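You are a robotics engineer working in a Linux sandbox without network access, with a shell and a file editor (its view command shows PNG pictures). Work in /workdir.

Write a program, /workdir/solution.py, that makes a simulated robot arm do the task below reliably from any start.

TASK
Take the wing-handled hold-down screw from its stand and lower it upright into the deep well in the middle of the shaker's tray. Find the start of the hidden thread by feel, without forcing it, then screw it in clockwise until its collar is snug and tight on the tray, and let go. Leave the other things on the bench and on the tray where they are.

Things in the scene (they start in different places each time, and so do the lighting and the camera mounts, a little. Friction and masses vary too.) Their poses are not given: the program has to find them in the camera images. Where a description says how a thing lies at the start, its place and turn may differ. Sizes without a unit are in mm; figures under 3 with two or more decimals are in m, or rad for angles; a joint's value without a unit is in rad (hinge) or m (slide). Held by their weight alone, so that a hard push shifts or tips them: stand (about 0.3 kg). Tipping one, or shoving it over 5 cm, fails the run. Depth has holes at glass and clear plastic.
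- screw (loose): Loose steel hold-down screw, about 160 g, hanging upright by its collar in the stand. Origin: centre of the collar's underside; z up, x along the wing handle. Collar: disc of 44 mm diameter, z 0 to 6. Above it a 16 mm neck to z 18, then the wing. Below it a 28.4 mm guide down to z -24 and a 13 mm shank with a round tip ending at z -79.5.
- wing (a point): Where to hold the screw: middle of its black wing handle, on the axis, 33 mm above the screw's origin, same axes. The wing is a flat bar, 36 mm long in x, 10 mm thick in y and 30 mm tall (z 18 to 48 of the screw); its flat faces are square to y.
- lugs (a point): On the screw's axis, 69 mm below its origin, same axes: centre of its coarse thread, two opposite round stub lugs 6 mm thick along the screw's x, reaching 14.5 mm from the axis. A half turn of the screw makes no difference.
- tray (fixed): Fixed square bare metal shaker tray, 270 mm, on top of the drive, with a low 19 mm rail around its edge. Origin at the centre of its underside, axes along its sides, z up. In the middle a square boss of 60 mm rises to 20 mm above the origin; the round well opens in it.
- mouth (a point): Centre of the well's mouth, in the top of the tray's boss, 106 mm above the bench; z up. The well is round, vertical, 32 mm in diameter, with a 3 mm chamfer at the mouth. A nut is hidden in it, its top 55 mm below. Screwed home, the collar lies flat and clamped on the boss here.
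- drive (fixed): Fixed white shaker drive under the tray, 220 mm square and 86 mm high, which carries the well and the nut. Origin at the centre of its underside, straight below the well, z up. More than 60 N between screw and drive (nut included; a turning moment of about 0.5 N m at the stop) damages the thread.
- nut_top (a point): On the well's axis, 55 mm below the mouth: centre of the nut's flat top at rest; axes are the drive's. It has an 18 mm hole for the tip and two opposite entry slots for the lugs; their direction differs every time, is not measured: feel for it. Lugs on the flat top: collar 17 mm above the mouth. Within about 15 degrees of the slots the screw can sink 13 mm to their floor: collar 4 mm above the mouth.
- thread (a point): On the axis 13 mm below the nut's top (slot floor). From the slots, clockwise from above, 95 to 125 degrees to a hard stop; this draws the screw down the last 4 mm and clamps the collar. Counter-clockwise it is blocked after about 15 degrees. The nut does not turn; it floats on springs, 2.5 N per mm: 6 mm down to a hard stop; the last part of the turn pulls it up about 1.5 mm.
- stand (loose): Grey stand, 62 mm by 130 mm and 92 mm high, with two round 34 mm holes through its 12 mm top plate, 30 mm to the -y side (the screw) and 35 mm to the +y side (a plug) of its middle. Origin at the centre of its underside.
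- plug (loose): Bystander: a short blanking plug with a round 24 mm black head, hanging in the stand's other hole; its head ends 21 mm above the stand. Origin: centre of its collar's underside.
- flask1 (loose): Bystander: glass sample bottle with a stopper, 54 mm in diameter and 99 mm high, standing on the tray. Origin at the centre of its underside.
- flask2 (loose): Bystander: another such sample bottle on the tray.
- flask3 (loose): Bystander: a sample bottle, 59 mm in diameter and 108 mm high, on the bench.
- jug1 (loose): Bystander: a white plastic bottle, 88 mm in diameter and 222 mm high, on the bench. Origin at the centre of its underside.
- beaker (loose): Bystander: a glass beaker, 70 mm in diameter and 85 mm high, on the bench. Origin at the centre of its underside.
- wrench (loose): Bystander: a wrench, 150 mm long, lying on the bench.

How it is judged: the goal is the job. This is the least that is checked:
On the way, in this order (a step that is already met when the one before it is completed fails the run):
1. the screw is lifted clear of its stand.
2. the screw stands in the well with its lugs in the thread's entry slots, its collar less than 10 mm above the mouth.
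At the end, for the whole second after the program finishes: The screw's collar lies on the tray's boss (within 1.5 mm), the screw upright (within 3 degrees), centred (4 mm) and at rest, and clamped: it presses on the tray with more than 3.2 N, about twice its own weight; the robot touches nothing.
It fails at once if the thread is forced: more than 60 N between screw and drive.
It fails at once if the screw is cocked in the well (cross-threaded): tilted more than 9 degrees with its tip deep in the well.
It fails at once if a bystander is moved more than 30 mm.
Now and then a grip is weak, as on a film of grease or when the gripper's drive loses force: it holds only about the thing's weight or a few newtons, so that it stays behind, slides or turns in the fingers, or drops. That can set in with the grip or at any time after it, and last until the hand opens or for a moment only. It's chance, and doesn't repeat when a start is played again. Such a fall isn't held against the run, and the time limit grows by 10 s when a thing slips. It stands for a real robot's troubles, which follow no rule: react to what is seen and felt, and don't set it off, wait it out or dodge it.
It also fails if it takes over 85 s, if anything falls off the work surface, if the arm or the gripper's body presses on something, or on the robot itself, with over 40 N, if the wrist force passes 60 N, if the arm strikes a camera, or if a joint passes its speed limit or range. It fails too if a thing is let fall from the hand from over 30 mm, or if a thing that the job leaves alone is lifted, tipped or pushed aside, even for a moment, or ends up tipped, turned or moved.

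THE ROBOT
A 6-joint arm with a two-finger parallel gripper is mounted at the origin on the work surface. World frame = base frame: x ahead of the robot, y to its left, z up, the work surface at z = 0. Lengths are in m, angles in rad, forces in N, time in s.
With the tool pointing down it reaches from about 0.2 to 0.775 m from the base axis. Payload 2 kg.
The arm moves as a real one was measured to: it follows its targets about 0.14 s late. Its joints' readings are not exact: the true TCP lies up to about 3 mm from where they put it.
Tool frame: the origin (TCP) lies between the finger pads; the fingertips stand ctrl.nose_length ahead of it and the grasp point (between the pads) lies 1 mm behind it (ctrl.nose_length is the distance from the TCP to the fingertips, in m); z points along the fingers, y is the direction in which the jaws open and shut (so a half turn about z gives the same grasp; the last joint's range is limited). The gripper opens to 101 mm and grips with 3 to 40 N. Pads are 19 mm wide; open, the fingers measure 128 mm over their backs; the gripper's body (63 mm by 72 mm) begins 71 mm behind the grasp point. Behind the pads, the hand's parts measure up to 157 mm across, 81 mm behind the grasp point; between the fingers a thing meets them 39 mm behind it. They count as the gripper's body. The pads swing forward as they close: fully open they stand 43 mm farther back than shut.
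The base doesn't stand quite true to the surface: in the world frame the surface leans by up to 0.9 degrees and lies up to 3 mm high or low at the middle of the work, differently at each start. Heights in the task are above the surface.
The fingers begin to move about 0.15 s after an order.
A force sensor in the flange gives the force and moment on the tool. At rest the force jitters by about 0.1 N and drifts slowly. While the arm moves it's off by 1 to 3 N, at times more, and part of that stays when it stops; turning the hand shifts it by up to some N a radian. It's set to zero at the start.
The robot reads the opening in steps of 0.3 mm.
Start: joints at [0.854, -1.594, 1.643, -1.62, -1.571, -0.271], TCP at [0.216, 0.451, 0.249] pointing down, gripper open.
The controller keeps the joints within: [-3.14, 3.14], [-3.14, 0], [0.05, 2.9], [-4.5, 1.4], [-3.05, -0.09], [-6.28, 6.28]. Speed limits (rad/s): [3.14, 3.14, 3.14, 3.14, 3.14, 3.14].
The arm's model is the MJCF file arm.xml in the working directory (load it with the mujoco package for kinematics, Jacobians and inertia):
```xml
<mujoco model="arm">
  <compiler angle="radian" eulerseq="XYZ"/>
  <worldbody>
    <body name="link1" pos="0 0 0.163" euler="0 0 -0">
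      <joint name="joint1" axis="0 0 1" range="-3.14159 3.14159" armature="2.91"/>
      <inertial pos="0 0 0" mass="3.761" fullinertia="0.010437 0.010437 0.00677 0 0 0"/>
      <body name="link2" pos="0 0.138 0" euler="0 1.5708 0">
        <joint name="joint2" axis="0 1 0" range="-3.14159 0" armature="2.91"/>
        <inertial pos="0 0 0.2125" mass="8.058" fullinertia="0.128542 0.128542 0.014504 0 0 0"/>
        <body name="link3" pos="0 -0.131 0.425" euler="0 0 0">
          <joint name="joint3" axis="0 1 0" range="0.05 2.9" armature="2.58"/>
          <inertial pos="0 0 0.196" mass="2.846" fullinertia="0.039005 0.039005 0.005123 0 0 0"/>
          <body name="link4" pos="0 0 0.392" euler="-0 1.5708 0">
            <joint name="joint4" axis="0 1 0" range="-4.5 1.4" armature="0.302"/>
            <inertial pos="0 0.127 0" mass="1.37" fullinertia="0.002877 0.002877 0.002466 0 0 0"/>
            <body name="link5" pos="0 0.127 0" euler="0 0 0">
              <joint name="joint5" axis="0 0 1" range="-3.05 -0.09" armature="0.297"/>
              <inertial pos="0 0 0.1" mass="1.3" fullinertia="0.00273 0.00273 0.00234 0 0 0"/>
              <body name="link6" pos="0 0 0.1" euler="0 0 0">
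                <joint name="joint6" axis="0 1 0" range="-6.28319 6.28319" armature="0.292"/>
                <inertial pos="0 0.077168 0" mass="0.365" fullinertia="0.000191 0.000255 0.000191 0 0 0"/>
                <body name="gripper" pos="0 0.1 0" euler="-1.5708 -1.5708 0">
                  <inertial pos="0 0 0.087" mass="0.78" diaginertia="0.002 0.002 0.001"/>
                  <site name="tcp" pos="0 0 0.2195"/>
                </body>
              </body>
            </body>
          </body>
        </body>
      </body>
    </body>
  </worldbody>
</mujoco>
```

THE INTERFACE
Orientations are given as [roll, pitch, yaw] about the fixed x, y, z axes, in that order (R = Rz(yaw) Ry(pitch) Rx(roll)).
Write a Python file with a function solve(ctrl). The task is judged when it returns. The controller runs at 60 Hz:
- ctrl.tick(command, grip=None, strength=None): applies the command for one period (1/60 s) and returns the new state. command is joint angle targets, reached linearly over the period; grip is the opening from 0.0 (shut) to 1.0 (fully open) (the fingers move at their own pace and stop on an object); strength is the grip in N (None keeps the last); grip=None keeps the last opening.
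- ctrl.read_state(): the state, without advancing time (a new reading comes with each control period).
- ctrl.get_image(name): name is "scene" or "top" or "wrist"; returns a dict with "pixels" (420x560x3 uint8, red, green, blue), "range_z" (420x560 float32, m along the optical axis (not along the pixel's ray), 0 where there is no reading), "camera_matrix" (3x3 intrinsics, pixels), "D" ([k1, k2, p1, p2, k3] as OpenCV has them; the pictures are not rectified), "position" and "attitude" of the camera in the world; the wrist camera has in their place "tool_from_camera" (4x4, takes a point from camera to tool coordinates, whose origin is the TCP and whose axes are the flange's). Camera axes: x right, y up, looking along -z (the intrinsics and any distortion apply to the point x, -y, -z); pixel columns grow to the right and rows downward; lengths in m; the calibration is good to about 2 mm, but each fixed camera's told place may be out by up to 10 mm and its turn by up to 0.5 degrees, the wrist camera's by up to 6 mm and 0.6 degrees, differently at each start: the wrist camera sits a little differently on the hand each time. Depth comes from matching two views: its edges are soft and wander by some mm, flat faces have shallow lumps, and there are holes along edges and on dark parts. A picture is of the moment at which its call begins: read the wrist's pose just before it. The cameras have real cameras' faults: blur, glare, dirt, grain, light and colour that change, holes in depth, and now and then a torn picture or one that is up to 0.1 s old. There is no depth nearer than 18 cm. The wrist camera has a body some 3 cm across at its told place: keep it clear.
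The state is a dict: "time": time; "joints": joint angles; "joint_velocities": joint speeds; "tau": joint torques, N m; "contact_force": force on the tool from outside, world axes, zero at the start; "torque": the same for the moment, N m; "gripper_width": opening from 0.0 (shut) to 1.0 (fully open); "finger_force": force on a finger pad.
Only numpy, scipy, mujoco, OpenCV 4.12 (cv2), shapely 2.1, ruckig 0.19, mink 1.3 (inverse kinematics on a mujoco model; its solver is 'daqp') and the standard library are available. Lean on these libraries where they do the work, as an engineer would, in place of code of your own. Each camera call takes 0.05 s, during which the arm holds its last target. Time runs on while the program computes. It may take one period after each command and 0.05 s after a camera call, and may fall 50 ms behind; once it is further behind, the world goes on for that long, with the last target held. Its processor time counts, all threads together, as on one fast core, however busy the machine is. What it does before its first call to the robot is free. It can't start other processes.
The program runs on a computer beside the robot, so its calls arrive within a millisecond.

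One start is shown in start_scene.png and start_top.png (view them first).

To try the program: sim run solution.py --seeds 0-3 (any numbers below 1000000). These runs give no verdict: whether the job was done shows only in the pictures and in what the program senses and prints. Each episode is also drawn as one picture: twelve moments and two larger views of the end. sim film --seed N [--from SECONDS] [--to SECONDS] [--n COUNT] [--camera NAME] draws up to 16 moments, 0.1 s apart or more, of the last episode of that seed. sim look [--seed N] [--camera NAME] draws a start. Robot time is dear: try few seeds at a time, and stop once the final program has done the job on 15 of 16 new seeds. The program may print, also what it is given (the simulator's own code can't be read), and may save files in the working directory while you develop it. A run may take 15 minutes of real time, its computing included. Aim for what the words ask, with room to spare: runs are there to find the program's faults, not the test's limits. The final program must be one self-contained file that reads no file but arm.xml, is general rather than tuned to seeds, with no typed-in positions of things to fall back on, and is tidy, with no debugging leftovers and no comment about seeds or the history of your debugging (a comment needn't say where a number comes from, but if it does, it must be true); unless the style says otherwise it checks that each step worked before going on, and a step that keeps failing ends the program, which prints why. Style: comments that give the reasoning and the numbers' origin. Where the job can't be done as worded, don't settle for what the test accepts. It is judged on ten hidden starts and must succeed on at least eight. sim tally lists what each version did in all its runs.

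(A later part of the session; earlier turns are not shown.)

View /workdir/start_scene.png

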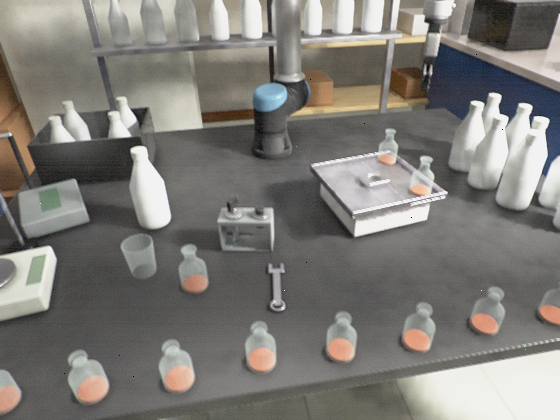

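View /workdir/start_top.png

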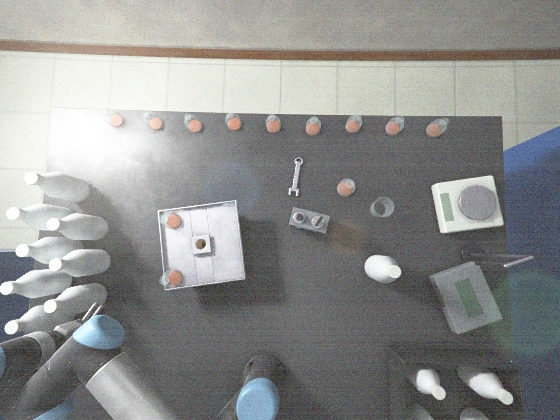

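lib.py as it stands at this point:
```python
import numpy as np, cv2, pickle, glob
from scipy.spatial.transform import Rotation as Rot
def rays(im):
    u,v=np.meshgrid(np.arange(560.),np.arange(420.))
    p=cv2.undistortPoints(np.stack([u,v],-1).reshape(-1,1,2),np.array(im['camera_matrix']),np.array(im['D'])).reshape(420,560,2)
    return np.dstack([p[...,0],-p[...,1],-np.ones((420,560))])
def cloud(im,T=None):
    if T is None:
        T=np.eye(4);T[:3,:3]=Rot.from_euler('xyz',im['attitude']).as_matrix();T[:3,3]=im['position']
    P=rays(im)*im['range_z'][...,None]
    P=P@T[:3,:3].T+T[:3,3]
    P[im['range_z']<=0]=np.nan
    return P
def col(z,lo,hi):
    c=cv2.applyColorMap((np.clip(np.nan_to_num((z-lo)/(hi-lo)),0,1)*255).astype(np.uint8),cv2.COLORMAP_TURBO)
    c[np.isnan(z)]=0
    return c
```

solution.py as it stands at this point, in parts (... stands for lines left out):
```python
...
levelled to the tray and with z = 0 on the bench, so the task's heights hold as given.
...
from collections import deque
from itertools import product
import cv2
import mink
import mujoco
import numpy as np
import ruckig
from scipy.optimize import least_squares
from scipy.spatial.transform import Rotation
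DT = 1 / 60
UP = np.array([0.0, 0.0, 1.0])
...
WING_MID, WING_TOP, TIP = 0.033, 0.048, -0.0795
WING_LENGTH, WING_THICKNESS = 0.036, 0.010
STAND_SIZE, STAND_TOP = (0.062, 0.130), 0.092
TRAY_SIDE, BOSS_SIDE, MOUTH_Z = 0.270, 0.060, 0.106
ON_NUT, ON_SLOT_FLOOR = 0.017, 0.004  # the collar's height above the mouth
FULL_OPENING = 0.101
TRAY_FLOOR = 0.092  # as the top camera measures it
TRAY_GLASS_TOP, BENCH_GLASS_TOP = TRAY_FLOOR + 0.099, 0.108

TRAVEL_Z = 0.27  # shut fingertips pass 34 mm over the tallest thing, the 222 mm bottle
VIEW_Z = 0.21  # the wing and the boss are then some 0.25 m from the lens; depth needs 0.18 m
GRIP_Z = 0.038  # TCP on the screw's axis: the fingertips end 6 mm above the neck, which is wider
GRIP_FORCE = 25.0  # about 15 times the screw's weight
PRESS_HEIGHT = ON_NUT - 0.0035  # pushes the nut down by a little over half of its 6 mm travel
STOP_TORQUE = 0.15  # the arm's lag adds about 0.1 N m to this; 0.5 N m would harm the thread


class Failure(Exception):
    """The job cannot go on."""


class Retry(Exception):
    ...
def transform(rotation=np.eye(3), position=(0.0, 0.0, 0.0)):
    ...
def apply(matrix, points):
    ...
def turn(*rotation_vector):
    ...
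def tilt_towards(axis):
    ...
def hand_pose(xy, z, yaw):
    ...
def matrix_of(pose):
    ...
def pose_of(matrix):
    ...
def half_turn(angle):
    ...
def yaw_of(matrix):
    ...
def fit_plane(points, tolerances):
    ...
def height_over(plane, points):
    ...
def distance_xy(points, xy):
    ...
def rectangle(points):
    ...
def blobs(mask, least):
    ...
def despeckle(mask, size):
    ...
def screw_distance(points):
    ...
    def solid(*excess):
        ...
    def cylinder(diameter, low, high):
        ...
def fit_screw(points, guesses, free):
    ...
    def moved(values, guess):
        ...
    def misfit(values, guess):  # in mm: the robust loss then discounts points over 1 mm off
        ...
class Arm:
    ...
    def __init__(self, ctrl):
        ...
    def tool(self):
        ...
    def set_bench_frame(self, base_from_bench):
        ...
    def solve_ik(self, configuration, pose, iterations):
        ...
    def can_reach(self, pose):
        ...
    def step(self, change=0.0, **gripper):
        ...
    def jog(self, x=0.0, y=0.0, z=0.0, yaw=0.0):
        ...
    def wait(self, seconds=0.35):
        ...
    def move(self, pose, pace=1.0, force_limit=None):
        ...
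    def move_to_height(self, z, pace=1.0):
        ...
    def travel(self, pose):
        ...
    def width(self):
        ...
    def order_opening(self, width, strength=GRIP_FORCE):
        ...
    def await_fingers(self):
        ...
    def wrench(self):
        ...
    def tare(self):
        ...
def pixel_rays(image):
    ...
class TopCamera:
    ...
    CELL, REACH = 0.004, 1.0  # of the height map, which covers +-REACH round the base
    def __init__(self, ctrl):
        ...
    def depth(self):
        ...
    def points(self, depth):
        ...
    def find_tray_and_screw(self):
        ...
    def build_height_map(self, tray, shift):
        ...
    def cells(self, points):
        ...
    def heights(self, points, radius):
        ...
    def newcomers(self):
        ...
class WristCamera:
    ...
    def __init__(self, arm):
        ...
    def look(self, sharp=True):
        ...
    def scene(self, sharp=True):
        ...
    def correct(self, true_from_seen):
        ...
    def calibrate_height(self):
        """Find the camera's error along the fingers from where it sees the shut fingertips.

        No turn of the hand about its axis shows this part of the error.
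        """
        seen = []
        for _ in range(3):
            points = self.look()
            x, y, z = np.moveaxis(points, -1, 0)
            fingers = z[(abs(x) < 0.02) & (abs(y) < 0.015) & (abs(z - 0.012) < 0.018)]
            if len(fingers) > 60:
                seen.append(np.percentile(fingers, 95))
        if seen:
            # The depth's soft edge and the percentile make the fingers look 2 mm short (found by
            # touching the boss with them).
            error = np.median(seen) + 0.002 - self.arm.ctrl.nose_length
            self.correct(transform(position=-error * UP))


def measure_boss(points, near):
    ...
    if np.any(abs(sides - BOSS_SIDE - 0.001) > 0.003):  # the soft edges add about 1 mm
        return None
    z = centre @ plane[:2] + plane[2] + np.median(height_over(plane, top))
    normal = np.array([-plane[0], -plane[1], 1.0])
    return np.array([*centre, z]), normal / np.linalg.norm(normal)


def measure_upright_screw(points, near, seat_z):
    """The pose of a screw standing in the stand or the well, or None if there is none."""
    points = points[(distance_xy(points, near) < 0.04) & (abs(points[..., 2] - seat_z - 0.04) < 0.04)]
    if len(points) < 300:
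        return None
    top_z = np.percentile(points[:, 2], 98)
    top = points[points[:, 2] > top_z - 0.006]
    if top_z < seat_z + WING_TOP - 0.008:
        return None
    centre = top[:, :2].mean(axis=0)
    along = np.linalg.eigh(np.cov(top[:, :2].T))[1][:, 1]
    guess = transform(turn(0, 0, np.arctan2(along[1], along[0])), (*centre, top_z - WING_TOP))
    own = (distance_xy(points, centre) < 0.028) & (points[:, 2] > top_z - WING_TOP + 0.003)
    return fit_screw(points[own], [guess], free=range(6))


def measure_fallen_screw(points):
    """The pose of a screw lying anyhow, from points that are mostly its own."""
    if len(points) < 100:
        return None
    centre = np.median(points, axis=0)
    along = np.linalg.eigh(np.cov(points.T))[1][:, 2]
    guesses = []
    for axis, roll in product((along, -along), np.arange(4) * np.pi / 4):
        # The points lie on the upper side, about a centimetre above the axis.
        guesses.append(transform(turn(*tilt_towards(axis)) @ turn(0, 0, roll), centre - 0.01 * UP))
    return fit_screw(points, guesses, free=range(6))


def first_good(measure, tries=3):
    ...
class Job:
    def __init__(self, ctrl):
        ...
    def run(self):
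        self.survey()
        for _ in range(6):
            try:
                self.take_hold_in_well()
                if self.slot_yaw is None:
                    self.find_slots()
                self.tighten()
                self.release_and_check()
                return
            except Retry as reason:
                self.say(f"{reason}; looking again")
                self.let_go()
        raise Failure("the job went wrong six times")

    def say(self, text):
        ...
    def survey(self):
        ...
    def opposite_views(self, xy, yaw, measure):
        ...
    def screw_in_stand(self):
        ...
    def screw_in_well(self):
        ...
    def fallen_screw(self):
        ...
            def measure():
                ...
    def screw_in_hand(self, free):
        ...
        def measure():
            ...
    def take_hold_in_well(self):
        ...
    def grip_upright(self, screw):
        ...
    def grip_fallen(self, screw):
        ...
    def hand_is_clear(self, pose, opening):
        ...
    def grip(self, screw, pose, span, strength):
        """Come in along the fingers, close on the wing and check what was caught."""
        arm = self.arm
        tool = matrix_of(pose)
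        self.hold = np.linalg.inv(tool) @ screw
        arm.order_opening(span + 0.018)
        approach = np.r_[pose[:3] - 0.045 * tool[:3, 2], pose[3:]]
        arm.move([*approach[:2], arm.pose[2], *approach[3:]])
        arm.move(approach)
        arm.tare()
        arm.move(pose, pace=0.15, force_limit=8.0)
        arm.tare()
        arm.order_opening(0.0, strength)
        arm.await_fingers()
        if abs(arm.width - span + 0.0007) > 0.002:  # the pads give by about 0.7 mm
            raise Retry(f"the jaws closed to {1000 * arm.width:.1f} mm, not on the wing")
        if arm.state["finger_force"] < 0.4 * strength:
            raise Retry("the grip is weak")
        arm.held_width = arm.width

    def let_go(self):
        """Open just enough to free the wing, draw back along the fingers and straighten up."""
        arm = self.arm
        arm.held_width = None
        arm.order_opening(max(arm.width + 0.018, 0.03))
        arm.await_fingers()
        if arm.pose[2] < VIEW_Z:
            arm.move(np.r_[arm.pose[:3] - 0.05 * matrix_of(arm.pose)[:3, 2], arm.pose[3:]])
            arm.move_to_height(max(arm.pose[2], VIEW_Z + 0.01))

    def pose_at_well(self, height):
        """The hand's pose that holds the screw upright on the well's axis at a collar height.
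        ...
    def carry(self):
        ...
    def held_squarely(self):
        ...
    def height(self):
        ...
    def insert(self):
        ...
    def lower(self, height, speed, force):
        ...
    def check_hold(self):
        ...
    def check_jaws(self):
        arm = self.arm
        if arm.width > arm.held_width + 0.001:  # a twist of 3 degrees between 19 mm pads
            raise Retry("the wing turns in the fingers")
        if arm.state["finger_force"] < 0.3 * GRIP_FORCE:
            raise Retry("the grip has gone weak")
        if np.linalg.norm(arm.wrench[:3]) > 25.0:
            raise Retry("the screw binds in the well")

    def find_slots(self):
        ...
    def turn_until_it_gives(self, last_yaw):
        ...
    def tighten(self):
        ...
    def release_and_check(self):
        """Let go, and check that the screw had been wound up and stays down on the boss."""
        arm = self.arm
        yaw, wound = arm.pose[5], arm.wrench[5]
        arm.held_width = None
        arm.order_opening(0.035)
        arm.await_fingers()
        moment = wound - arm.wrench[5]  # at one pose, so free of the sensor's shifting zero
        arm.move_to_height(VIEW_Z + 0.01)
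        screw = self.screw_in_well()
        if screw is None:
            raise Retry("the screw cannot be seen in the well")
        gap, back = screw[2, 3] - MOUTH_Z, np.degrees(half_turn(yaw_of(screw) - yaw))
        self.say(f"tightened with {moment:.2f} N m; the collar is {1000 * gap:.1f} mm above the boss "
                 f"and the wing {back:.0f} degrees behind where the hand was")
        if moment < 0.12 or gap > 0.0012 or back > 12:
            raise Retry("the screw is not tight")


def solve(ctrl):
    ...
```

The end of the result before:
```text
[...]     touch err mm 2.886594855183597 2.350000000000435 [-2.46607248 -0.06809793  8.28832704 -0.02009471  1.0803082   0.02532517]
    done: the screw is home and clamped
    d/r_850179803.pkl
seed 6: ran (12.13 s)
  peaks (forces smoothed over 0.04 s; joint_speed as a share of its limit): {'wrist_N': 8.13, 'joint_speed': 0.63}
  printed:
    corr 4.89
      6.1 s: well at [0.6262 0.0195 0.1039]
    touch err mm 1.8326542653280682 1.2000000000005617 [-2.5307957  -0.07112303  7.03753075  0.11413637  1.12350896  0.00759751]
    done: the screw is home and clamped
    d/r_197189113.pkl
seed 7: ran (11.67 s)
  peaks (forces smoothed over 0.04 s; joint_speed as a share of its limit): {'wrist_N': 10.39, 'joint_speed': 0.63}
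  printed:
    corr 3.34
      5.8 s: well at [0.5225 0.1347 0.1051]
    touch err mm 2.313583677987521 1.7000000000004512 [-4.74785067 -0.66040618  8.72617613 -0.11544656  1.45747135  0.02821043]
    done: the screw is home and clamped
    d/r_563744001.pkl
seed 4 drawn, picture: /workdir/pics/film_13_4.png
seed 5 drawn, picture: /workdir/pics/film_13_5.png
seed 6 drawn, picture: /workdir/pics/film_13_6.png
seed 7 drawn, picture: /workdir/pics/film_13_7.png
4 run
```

```bash
cd /workdir; python3 - <<'E'
s=open('solution.py').read()
s=s.replace('''make the fingers look 2 mm short (found by
            # touching the boss with them).
            error = np.median(seen) + 0.002 -''','''make the fingers look 4.7 mm short, give or
            # take 1 mm (measured by touching the boss with them).
            error = np.median(seen) + 0.0047 -''')
open('solution.py','w').write(s)
E
cat solution.py tap.txt > dev.py; sim run dev.py --seeds 6-9
```

```text
seed 6: ran (38.03 s)
  peaks (forces smoothed over 0.04 s; joint_speed as a share of its limit): {'wrist_N': 3.24, 'joint_speed': 0.63}
  printed:
      6.1 s: well at [0.6262 0.0195 0.1066]
     25.8 s: lugs in the slots at 33 degrees
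     35.0 s: stop after 119 degrees
     36.7 s: tightened with 0.30 N m; the collar is 0.3 mm above the boss and the wing 9 degrees behind where the hand was
    done: the screw is home and clamped
    d/r_45140585.pkl
seed 7: ran (39.6 s, 0.05 s of it while the program computed)
  peaks (forces smoothed over 0.04 s; joint_speed as a share of its limit): {'wrist_N': 5.17, 'joint_speed': 0.63}
  printed:
      5.8 s: well at [0.5225 0.1347 0.1078]
     28.9 s: lugs in the slots at 34 degrees
     36.4 s: stop after 105 degrees
     38.2 s: tightened with 0.29 N m; the collar is 0.1 mm above the boss and the wing 1 degrees behind where the hand was
    done: the screw is home and clamped
    d/r_940634072.pkl
seed 8: ran (41.22 s)
  peaks (forces smoothed over 0.04 s; joint_speed as a share of its limit): {'wrist_N': 3.33, 'joint_speed': 0.63}
  printed:
      5.9 s: well at [0.5758 0.1267 0.1031]
     19.8 s: the screw's tip has shifted [-0.   0.   4.5] mm in the hand
     23.7 s: the screw is stood in the well to be gripped squarely; looking again
     30.6 s: lugs in the slots at -68 degrees
     38.2 s: stop after 105 degrees
     39.9 s: tightened with 0.30 N m; the collar is 0.3 mm above the boss and the wing 9 degrees behind where the hand was
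    done: the screw is home and clamped
    d/r_805852158.pkl
seed 9: ran (37.95 s)
  peaks (forces smoothed over 0.04 s; joint_speed as a share of its limit): {'wrist_N': 5.7, 'joint_speed': 0.63}
  printed:
      6.1 s: well at [0.6426 0.0445 0.1019]
     27.4 s: lugs in the slots at 96 degrees
     34.7 s: stop after 104 degrees
     36.6 s: tightened with 0.30 N m; the collar is 0.3 mm above the boss and the wing 11 degrees behind where the hand was
    done: the screw is home and clamped
    d/r_747014580.pkl
seed 6 drawn, picture: /workdir/pics/film_17_6.png
seed 7 drawn, picture: /workdir/pics/film_17_7.png
seed 8 drawn, picture: /workdir/pics/film_17_8.png
seed 9 drawn, picture: /workdir/pics/film_17_9.png
4 run
```

```bash
cd /workdir; python3 plot.py d/r_747014580.pkl 14 99 p0.png; python3 plot.py d/r_940634072.pkl 14 99 p1.png;python3 plot.py d/r_805852158.pkl 14 99 p2.png; python3 -c "
from lib import *
rows=[]
for f in ('d/r_747014580.pkl','d/r_940634072.pkl','d/r_45140585.pkl'):
    L,IM=pickle.load(open(f,'rb'))
    rows.append(np.hstack([cv2.resize(i[3]['pixels'][130:300,200:360,::-1],None,fx=2,fy=2) for i in IM[-4:]]))
cv2.imwrite('m.png',np.vstack(rows))"
```

View /workdir/p0.png

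View /workdir/p2.png

View /workdir/m.png

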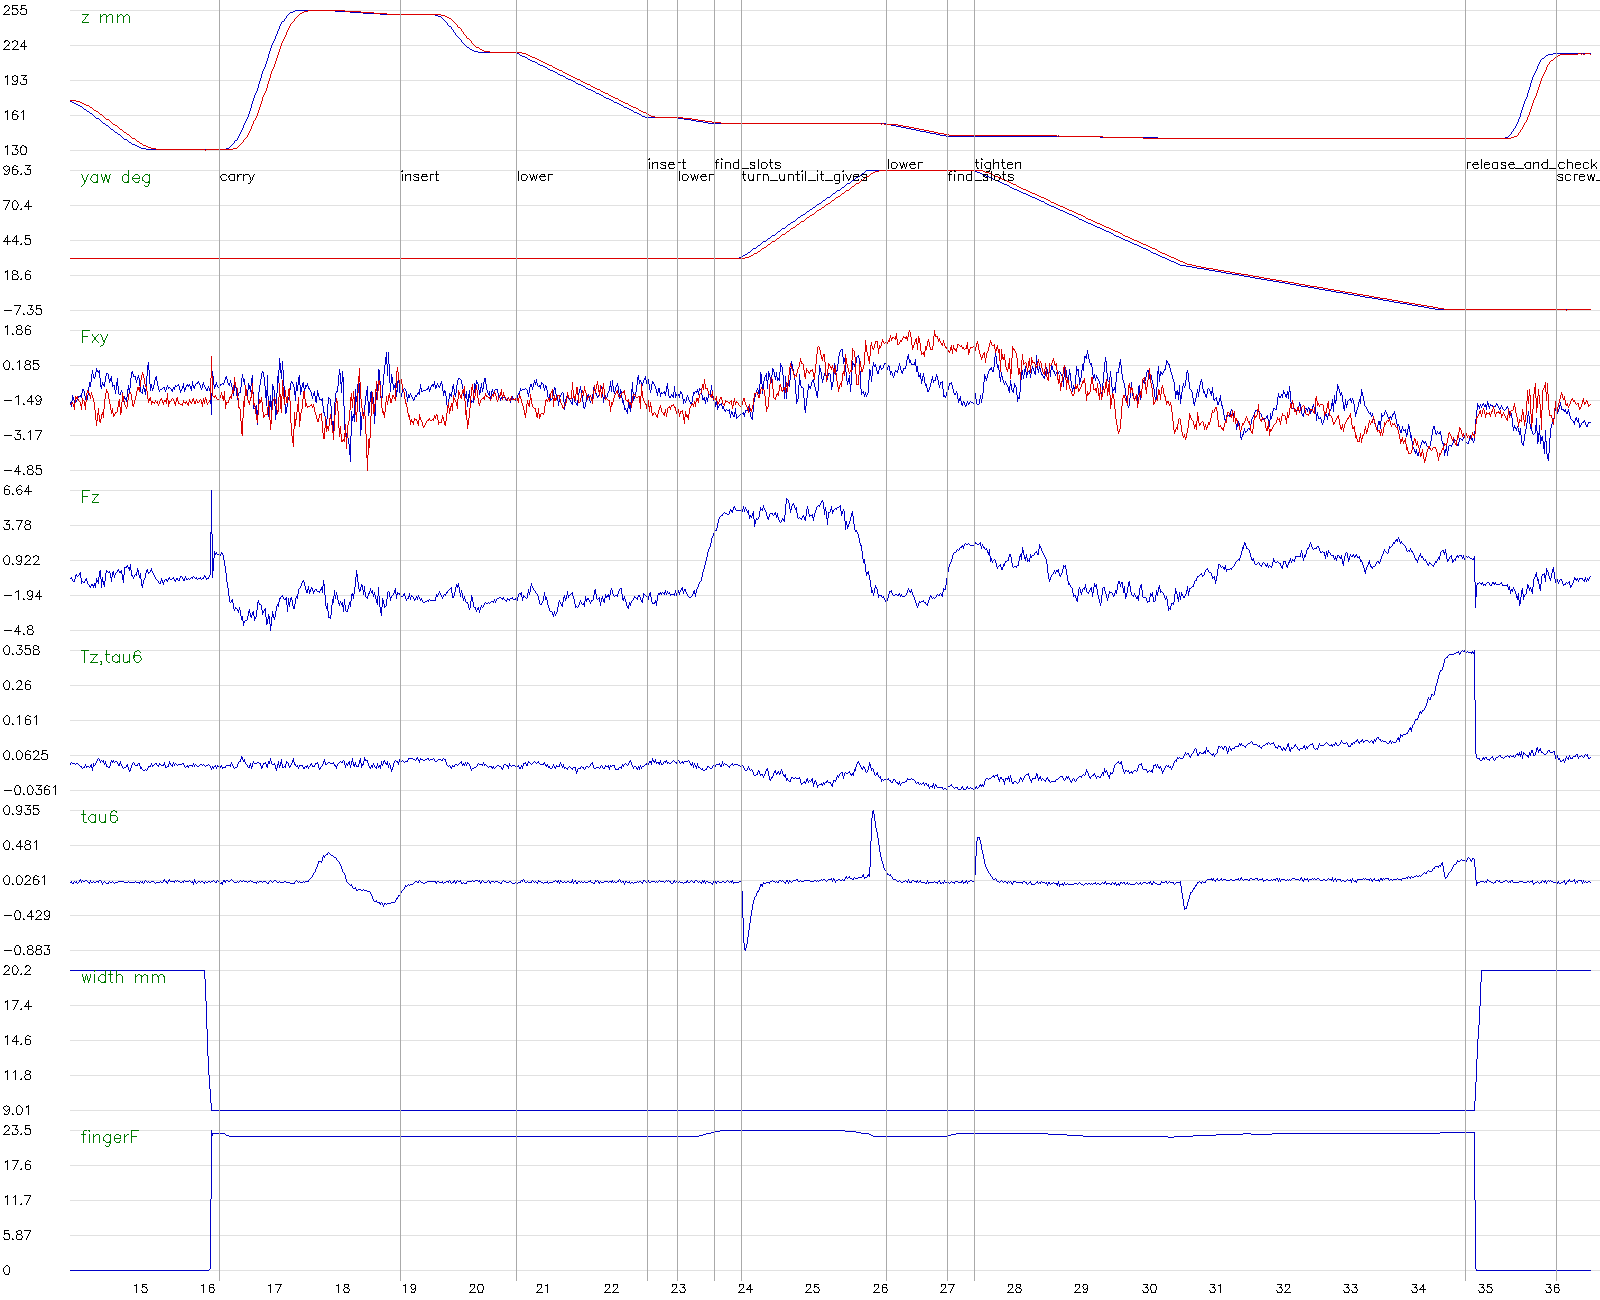

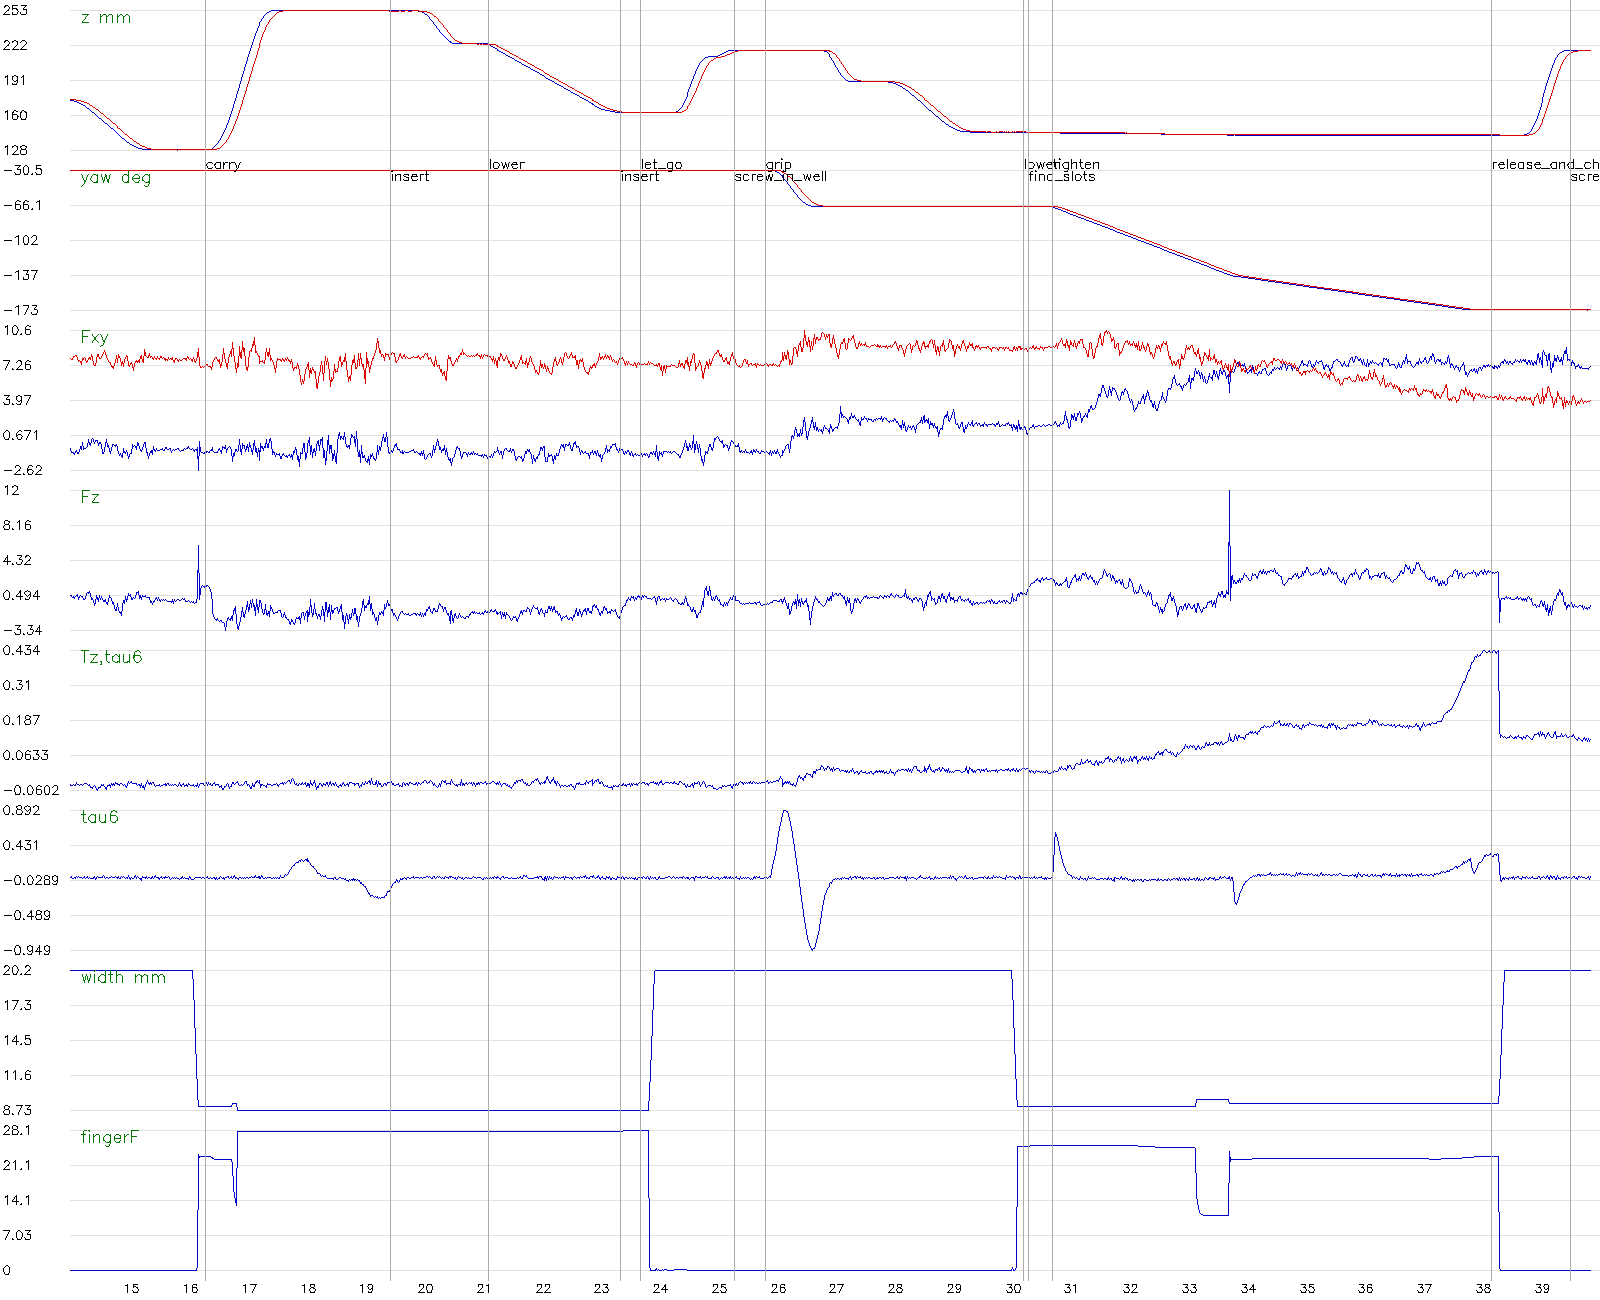

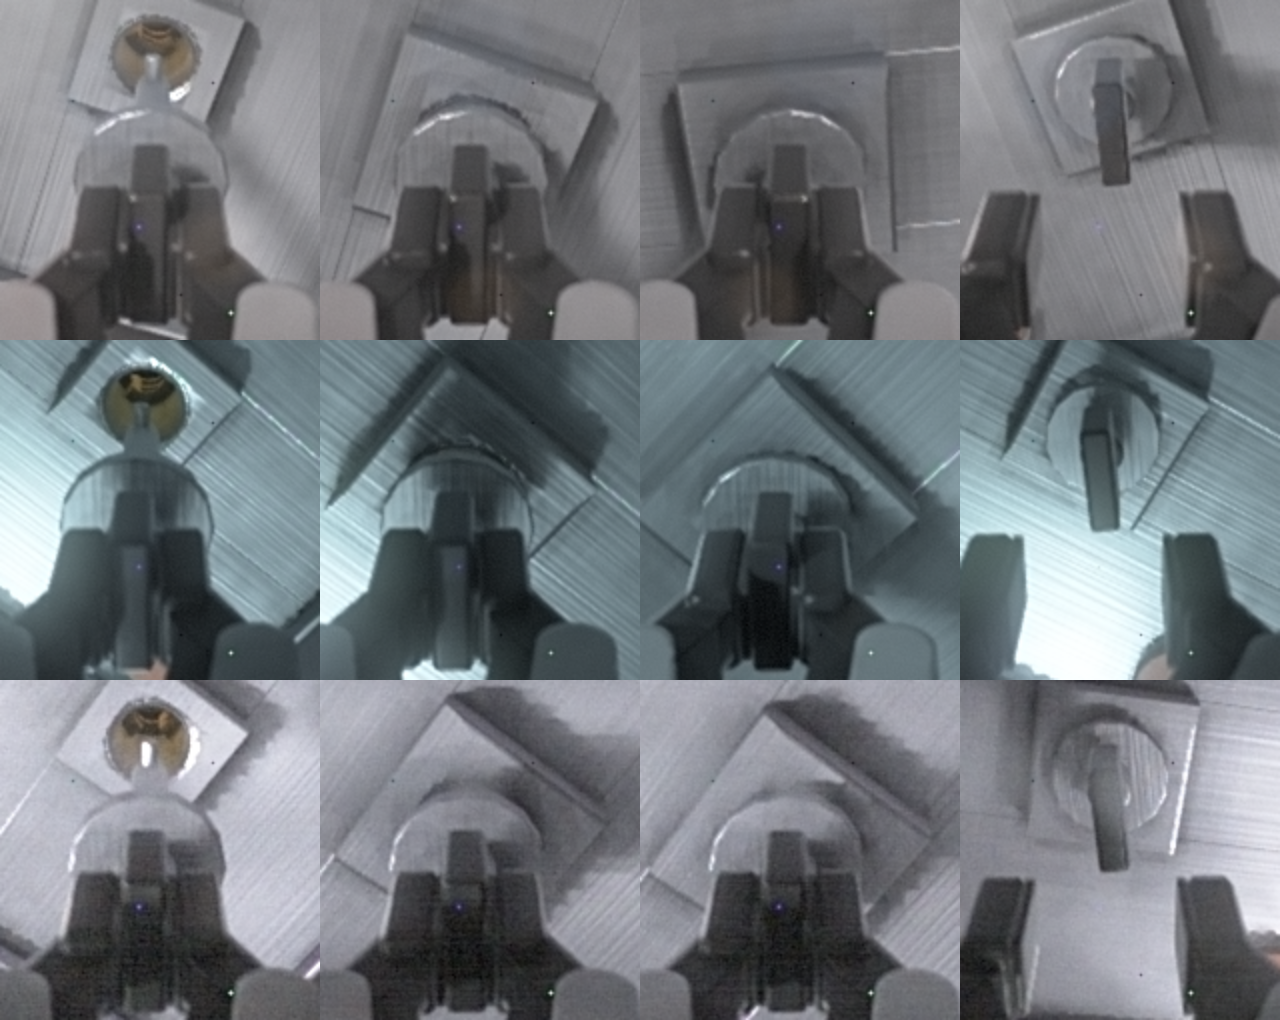

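```bash
cd /workdir; cat > off.py <<'E'
import solution as S, numpy as np, pickle, glob, cv2, time, types,sys
np.set_printoptions(precision=2,suppress=True,linewidth=170)
def cam(rec):
    tag,n,st,im,(tool,tfc,hold)=rec
    arm=types.SimpleNamespace(ctrl=types.SimpleNamespace(get_image=lambda n:im),tool=lambda:tool,width=st['gripper_width']*.101)
    w=S.WristCamera(arm); w.tool_from_camera=tfc; return w,arm
if __name__=='__main__':
  rows=[]
  for f in sys.argv[1:]:
    L,IM=pickle.load(open(f,'rb'));print(f);A=[]
    for rec in IM:
        if rec[0] in('screw_in_well','opposite_views') and rec[4][0][1,3]<0 or rec[0]=='screw_in_well':
            w,arm=cam(rec);tool=rec[4][0];P=w.scene();z=.106 if rec[0]=='screw_in_well' else .092
            t=time.time();T=S.measure_upright_screw(P,tool[:2,3],z);t=time.time()-t
            if T is None: print(None);continue
            Q=P[(S.distance_xy(P,T[:2,3])<.03)&(P[...,2]>T[2,3]+.003)];top=Q[Q[:,2]>T[2,3]+.045]
            v=np.linalg.eigh(np.cov(top[:,:2].T))[1][:,1]
            print(rec[0],(T[:3,3]-[*tool[:2,3],z])*1e3,'tilt',np.degrees(T[:2,2]),'yaw %.1f pca %.1f hand %.1f'%tuple(np.degrees(S.half_turn(np.array([S.yaw_of(T),np.arctan2(v[1],v[0]),S.yaw_of(tool)])))),len(Q),len(top),round(t,3))
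            q=(Q-T[:3,3])@T[:3,:3];img=np.full((300,300,3),255,np.uint8)
            for x,y,zz in q*1e3: 
                if abs(x)<29 and abs(y)<29: img[int(150+y*5),int(150+x*5)]=(0,0,255) if zz>45 else (255,0,0) if zz>9 else (0,150,0)
            cv2.rectangle(img,(60,125),(240,175),(0,0,0));cv2.circle(img,(150,150),110,(0,0,0));A.append(img)
    rows.append(np.hstack((A+[A[0]*0]*4)[:4]))
  cv2.imwrite('m.png',np.vstack(rows))
E
python3 off.py d/r_747014580.pkl d/r_940634072.pkl d/r_45140585.pkl d/r_805852158.pkl
```

View /workdir/m.png

```text
d/r_747014580.pkl
opposite_views [4.5  0.71 0.3 ] tilt [-0.15 -0.3 ] yaw 31.7 pca 30.0 hand -0.0 1971 699 0.028
opposite_views [4.69 0.92 0.27] tilt [-0.04 -0.38] yaw 30.3 pca 30.5 hand 0.0 1995 726 0.018
screw_in_well [0.16 0.37 0.26] tilt [ 0.37 -0.28] yaw 3.2 pca 83.5 hand -7.3 2248 828 0.021
d/r_940634072.pkl
opposite_views [0.22 3.21 0.27] tilt [ 0.39 -0.19] yaw -59.1 pca -60.1 hand -0.0 2241 616 0.022
opposite_views [1.16 3.65 0.31] tilt [-0.19 -0.36] yaw -60.6 pca -60.1 hand 0.0 2284 665 0.02
screw_in_well [-0.01  0.75  0.12] tilt [ 0.48 -0.38] yaw -69.7 pca 15.1 hand -70.9 2249 862 0.023
d/r_45140585.pkl
opposite_views [ 1.7  -0.46  0.56] tilt [-0.24 -0.23] yaw 32.8 pca 32.7 hand -0.0 1967 700 0.02
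opposite_views [ 1.83 -0.66  0.42] tilt [0.07 0.09] yaw 32.8 pca 33.6 hand 0.0 2024 728 0.024
screw_in_well [0.17 0.09 0.33] tilt [-0.23 -0.22] yaw -77.3 pca -82.2 hand -86.5 2162 739 0.02
d/r_805852158.pkl
opposite_views [4.85 3.18 0.64] tilt [0.16 0.56] yaw -30.6 pca -31.6 hand -0.0 2114 619 0.019
opposite_views [4.68 3.31 0.57] tilt [ 0.03 -0.04] yaw -30.5 pca -29.8 hand 0.0 2118 628 0.023
screw_in_well [-2.19 -0.44  3.34] tilt [-2.78 -1.11] yaw -67.6 pca 79.5 hand -30.6 2488 958 0.02
screw_in_well [0.25 0.46 0.28] tilt [ 0.3  -0.19] yaw 16.3 pca 87.8 hand 7.3 2316 905 0.018
```

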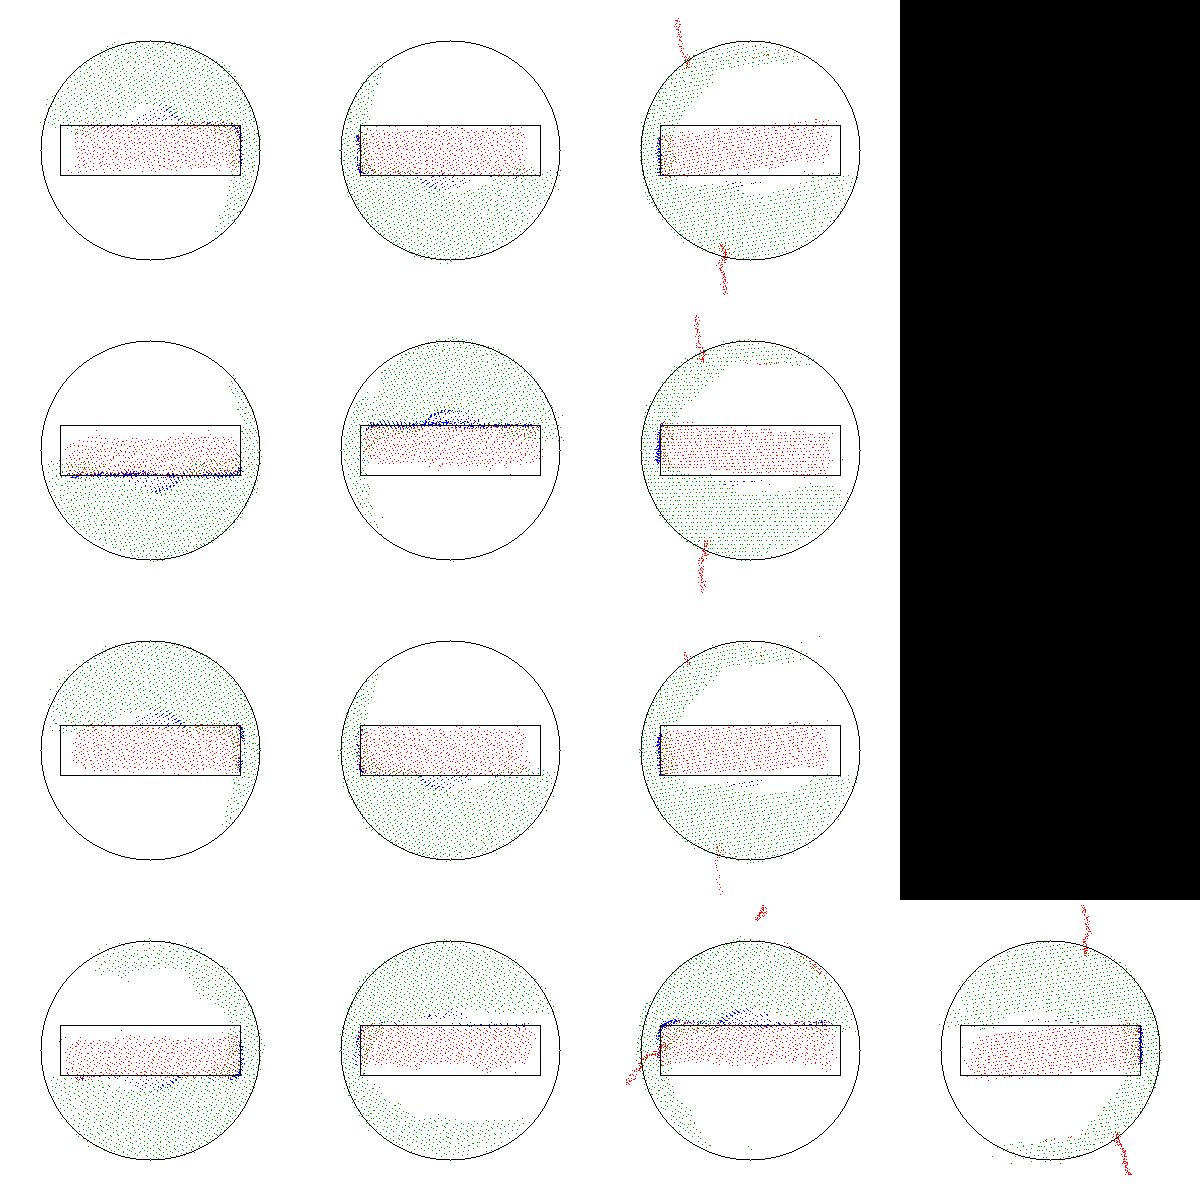

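```bash
cd /workdir; python3 - <<'E'
s=open('solution.py').read()
a=s.index('def measure_upright_screw');b=s.index('def measure_fallen_screw')
s=s[:a]+'''def measure_upright_screw(points, near, seat_z):
    """The pose of a screw standing in the stand or the well, or None if there is none."""
    points = points[distance_xy(points, near) < 0.05]
    # The wing's top is the most crowded level among those it can be at, from seated to on the nut.
    levels = seat_z + WING_TOP + np.arange(-0.004, ON_NUT + 0.004, 0.001)
    top = max((points[abs(points[:, 2] - level) < 0.002] for level in levels), key=len)
    if len(top) < 150:
        return None
    centre = np.median(top, axis=0)
    top = top[distance_xy(top, centre) < 0.024]
    along = np.linalg.eigh(np.cov(top[:, :2].T))[1][:, 1]
    guess = transform(turn(0, 0, np.arctan2(along[1], along[0])), centre - WING_TOP * UP)
    own = (distance_xy(points, centre) < 0.028) & (points[:, 2] > guess[2, 3] + 0.003)
    # The yaw stays as the top's outline gives it: the fit has no hold on it when looking end on.
    return fit_screw(points[own], [guess], free=range(5))


'''+s[b:]
s=s.replace("STOP_TORQUE = 0.15  # the arm's lag adds about 0.1 N m to this; 0.5 N m would harm the thread",
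"STOP_TORQUE = 0.12  # friction and the arm's lag bring it to about 0.25; 0.5 N m harms the thread\nWEAK_GRIP = 0.6  # of the ordered force; a sound grip reads 0.85 or more, a failing drive about 0.45")
s=s.replace('< 0.4 * strength','< WEAK_GRIP * strength').replace('< 0.3 * GRIP_FORCE','< WEAK_GRIP * GRIP_FORCE')
s=s.replace('''            arm.move_to_height(max(arm.pose[2], VIEW_Z + 0.01))
''','''        arm.move_to_height(max(arm.pose[2], VIEW_Z + 0.01))
        arm.order_opening(FULL_OPENING)  # out of the camera's view
        arm.await_fingers()
''')
s=s.replace('''        arm.move_to_height(VIEW_Z + 0.01)
        screw = self.screw_in_well()''','''        self.withdraw()
        screw = self.screw_in_well()''')
s=s.replace('''        arm.held_width = None
        arm.order_opening(0.035)
        arm.await_fingers()
''','''        self.let_go()
''')
s=s.replace('''        """Open just enough to free the wing, draw back along the fingers and straighten up."""
        arm = self.arm
        arm.held_width = None
        arm.order_opening(max(arm.width + 0.018, 0.03))
        arm.await_fingers()
''','''        """Open just enough to free the wing."""
        arm = self.arm
        arm.held_width = None
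        arm.order_opening(np.clip(arm.width + 0.018, 0.03, FULL_OPENING))
        arm.await_fingers()

    def withdraw(self):
        """Draw back along the fingers, then rise to where the wrist camera can look."""
        arm = self.arm
''')
s=s.replace('''                self.let_go()
        raise''','''                self.let_go()
                self.withdraw()
        raise''')
open('solution.py','w').write(s)
E
cat > drop.txt <<'E'

_carry=Job.carry
def carry(s):
    if not hasattr(s,'dropped'):
        s.dropped=1; a=s.arm; st=a.step; d0=distance_xy(a.pose,s.well); fr=FR[int(s.well[0]*1e5)%len(FR)]
        def step(change=0.,**g):
            if distance_xy(a.pose,s.well)<d0*(1-fr): g=dict(grip=.13); a.step=st; s.say(f'INJECT {fr}'); st(change,**g); a.wait(.35); a.order_opening(0); return
            st(change,**g)
        a.step=step
    _carry(s)
Job.carry=carry
E
python3 off.py d/r_747014580.pkl d/r_940634072.pkl d/r_45140585.pkl d/r_805852158.pkl
(cat solution.py; echo "FR=[.25,.35,.65]"; cat drop.txt tap.txt) > dev.py; sim run dev.py --seeds 10-12
```

```text
d/r_747014580.pkl
opposite_views [4.43 1.26 0.23] tilt [-0.06 -0.82] yaw 30.0 pca 30.0 hand -0.0 1973 699 0.026
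opposite_views [4.53 0.92 0.18] tilt [-0.04 -0.4 ] yaw 30.4 pca 30.5 hand 0.0 1999 726 0.019
screw_in_well [0.13 0.   0.18] tilt [ 0.31 -0.5 ] yaw -3.4 pca 85.2 hand -7.3 2253 831 0.025
d/r_940634072.pkl
opposite_views [0.14 3.46 0.26] tilt [ 0.28 -0.05] yaw -60.0 pca -60.1 hand -0.0 2241 616 0.02
opposite_views [0.94 4.24 0.32] tilt [-0.52 -0.28] yaw -60.1 pca -60.1 hand 0.0 2282 665 0.012
screw_in_well [ 0.26  0.96 -0.02] tilt [ 0.6  -0.44] yaw -65.9 pca 9.4 hand -70.9 2257 866 0.012
d/r_45140585.pkl
opposite_views [ 1.94 -0.44  0.49] tilt [-0.17 -0.24] yaw 32.7 pca 32.7 hand -0.0 1975 702 0.02
opposite_views [ 1.86 -0.66  0.51] tilt [0.06 0.23] yaw 33.5 pca 33.5 hand 0.0 2021 726 0.021
screw_in_well [-0.01  0.26  0.28] tilt [ 0.23 -0.21] yaw -80.1 pca -82.2 hand -86.5 2164 740 0.018
d/r_805852158.pkl
opposite_views [4.95 3.35 0.56] tilt [-0.09  0.05] yaw -31.9 pca -31.6 hand -0.0 2118 620 0.021
opposite_views [4.52 3.08 0.54] tilt [-0.25 -0.1 ] yaw -29.9 pca -29.8 hand 0.0 2119 628 0.018
screw_in_well [-2.23 -0.48  3.27] tilt [-2.58 -1.05] yaw -67.4 pca 80.1 hand -30.6 2486 960 0.023
screw_in_well [0.34 0.42 0.29] tilt [-0.23  0.42] yaw 11.2 pca 87.8 hand 7.3 2315 905 0.018
seed 10: ran (28.5 s, 0.15 s of it while the program computed)
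  peaks (forces smoothed over 0.04 s; joint_speed as a share of its limit): {'wrist_N': 3.54, 'joint_speed': 0.63}
  printed:
      6.1 s: well at [0.6518 0.1843 0.1056]
     18.2 s: INJECT 0.25
     18.8 s: the screw has left the fingers; looking again
    stopped: the screw lies where the hand cannot get at it without touching other things
    d/r_873926758.pkl
seed 11: ran (25.88 s, 0.12 s of it while the program computed)
  peaks (forces smoothed over 0.04 s; joint_speed as a share of its limit): {'wrist_N': 2.8, 'joint_speed': 0.63}
  printed:
      5.5 s: well at [0.3979 0.2186 0.0991]
     17.6 s: INJECT 0.25
     18.2 s: the screw has left the fingers; looking again
    stopped: the screw lies where the hand cannot get at it without touching other things
    d/r_877063300.pkl
seed 12: ran (28.72 s, 0.38 s of it while the program computed)
  peaks (forces smoothed over 0.04 s; joint_speed as a share of its limit): {'wrist_N': 3.1, 'joint_speed': 0.63}
  printed:
      5.9 s: well at [0.5912 0.2429 0.1037]
     18.4 s: INJECT 0.25
     19.0 s: the screw has left the fingers; looking again
    stopped: the screw is not in its stand or in the well, and cannot be found
    d/r_988592613.pkl
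seed 10 drawn, picture: /workdir/pics/film_20_10.png
seed 11 drawn, picture: /workdir/pics/film_20_11.png
seed 12 drawn, picture: /workdir/pics/film_20_12.png
3 run
```

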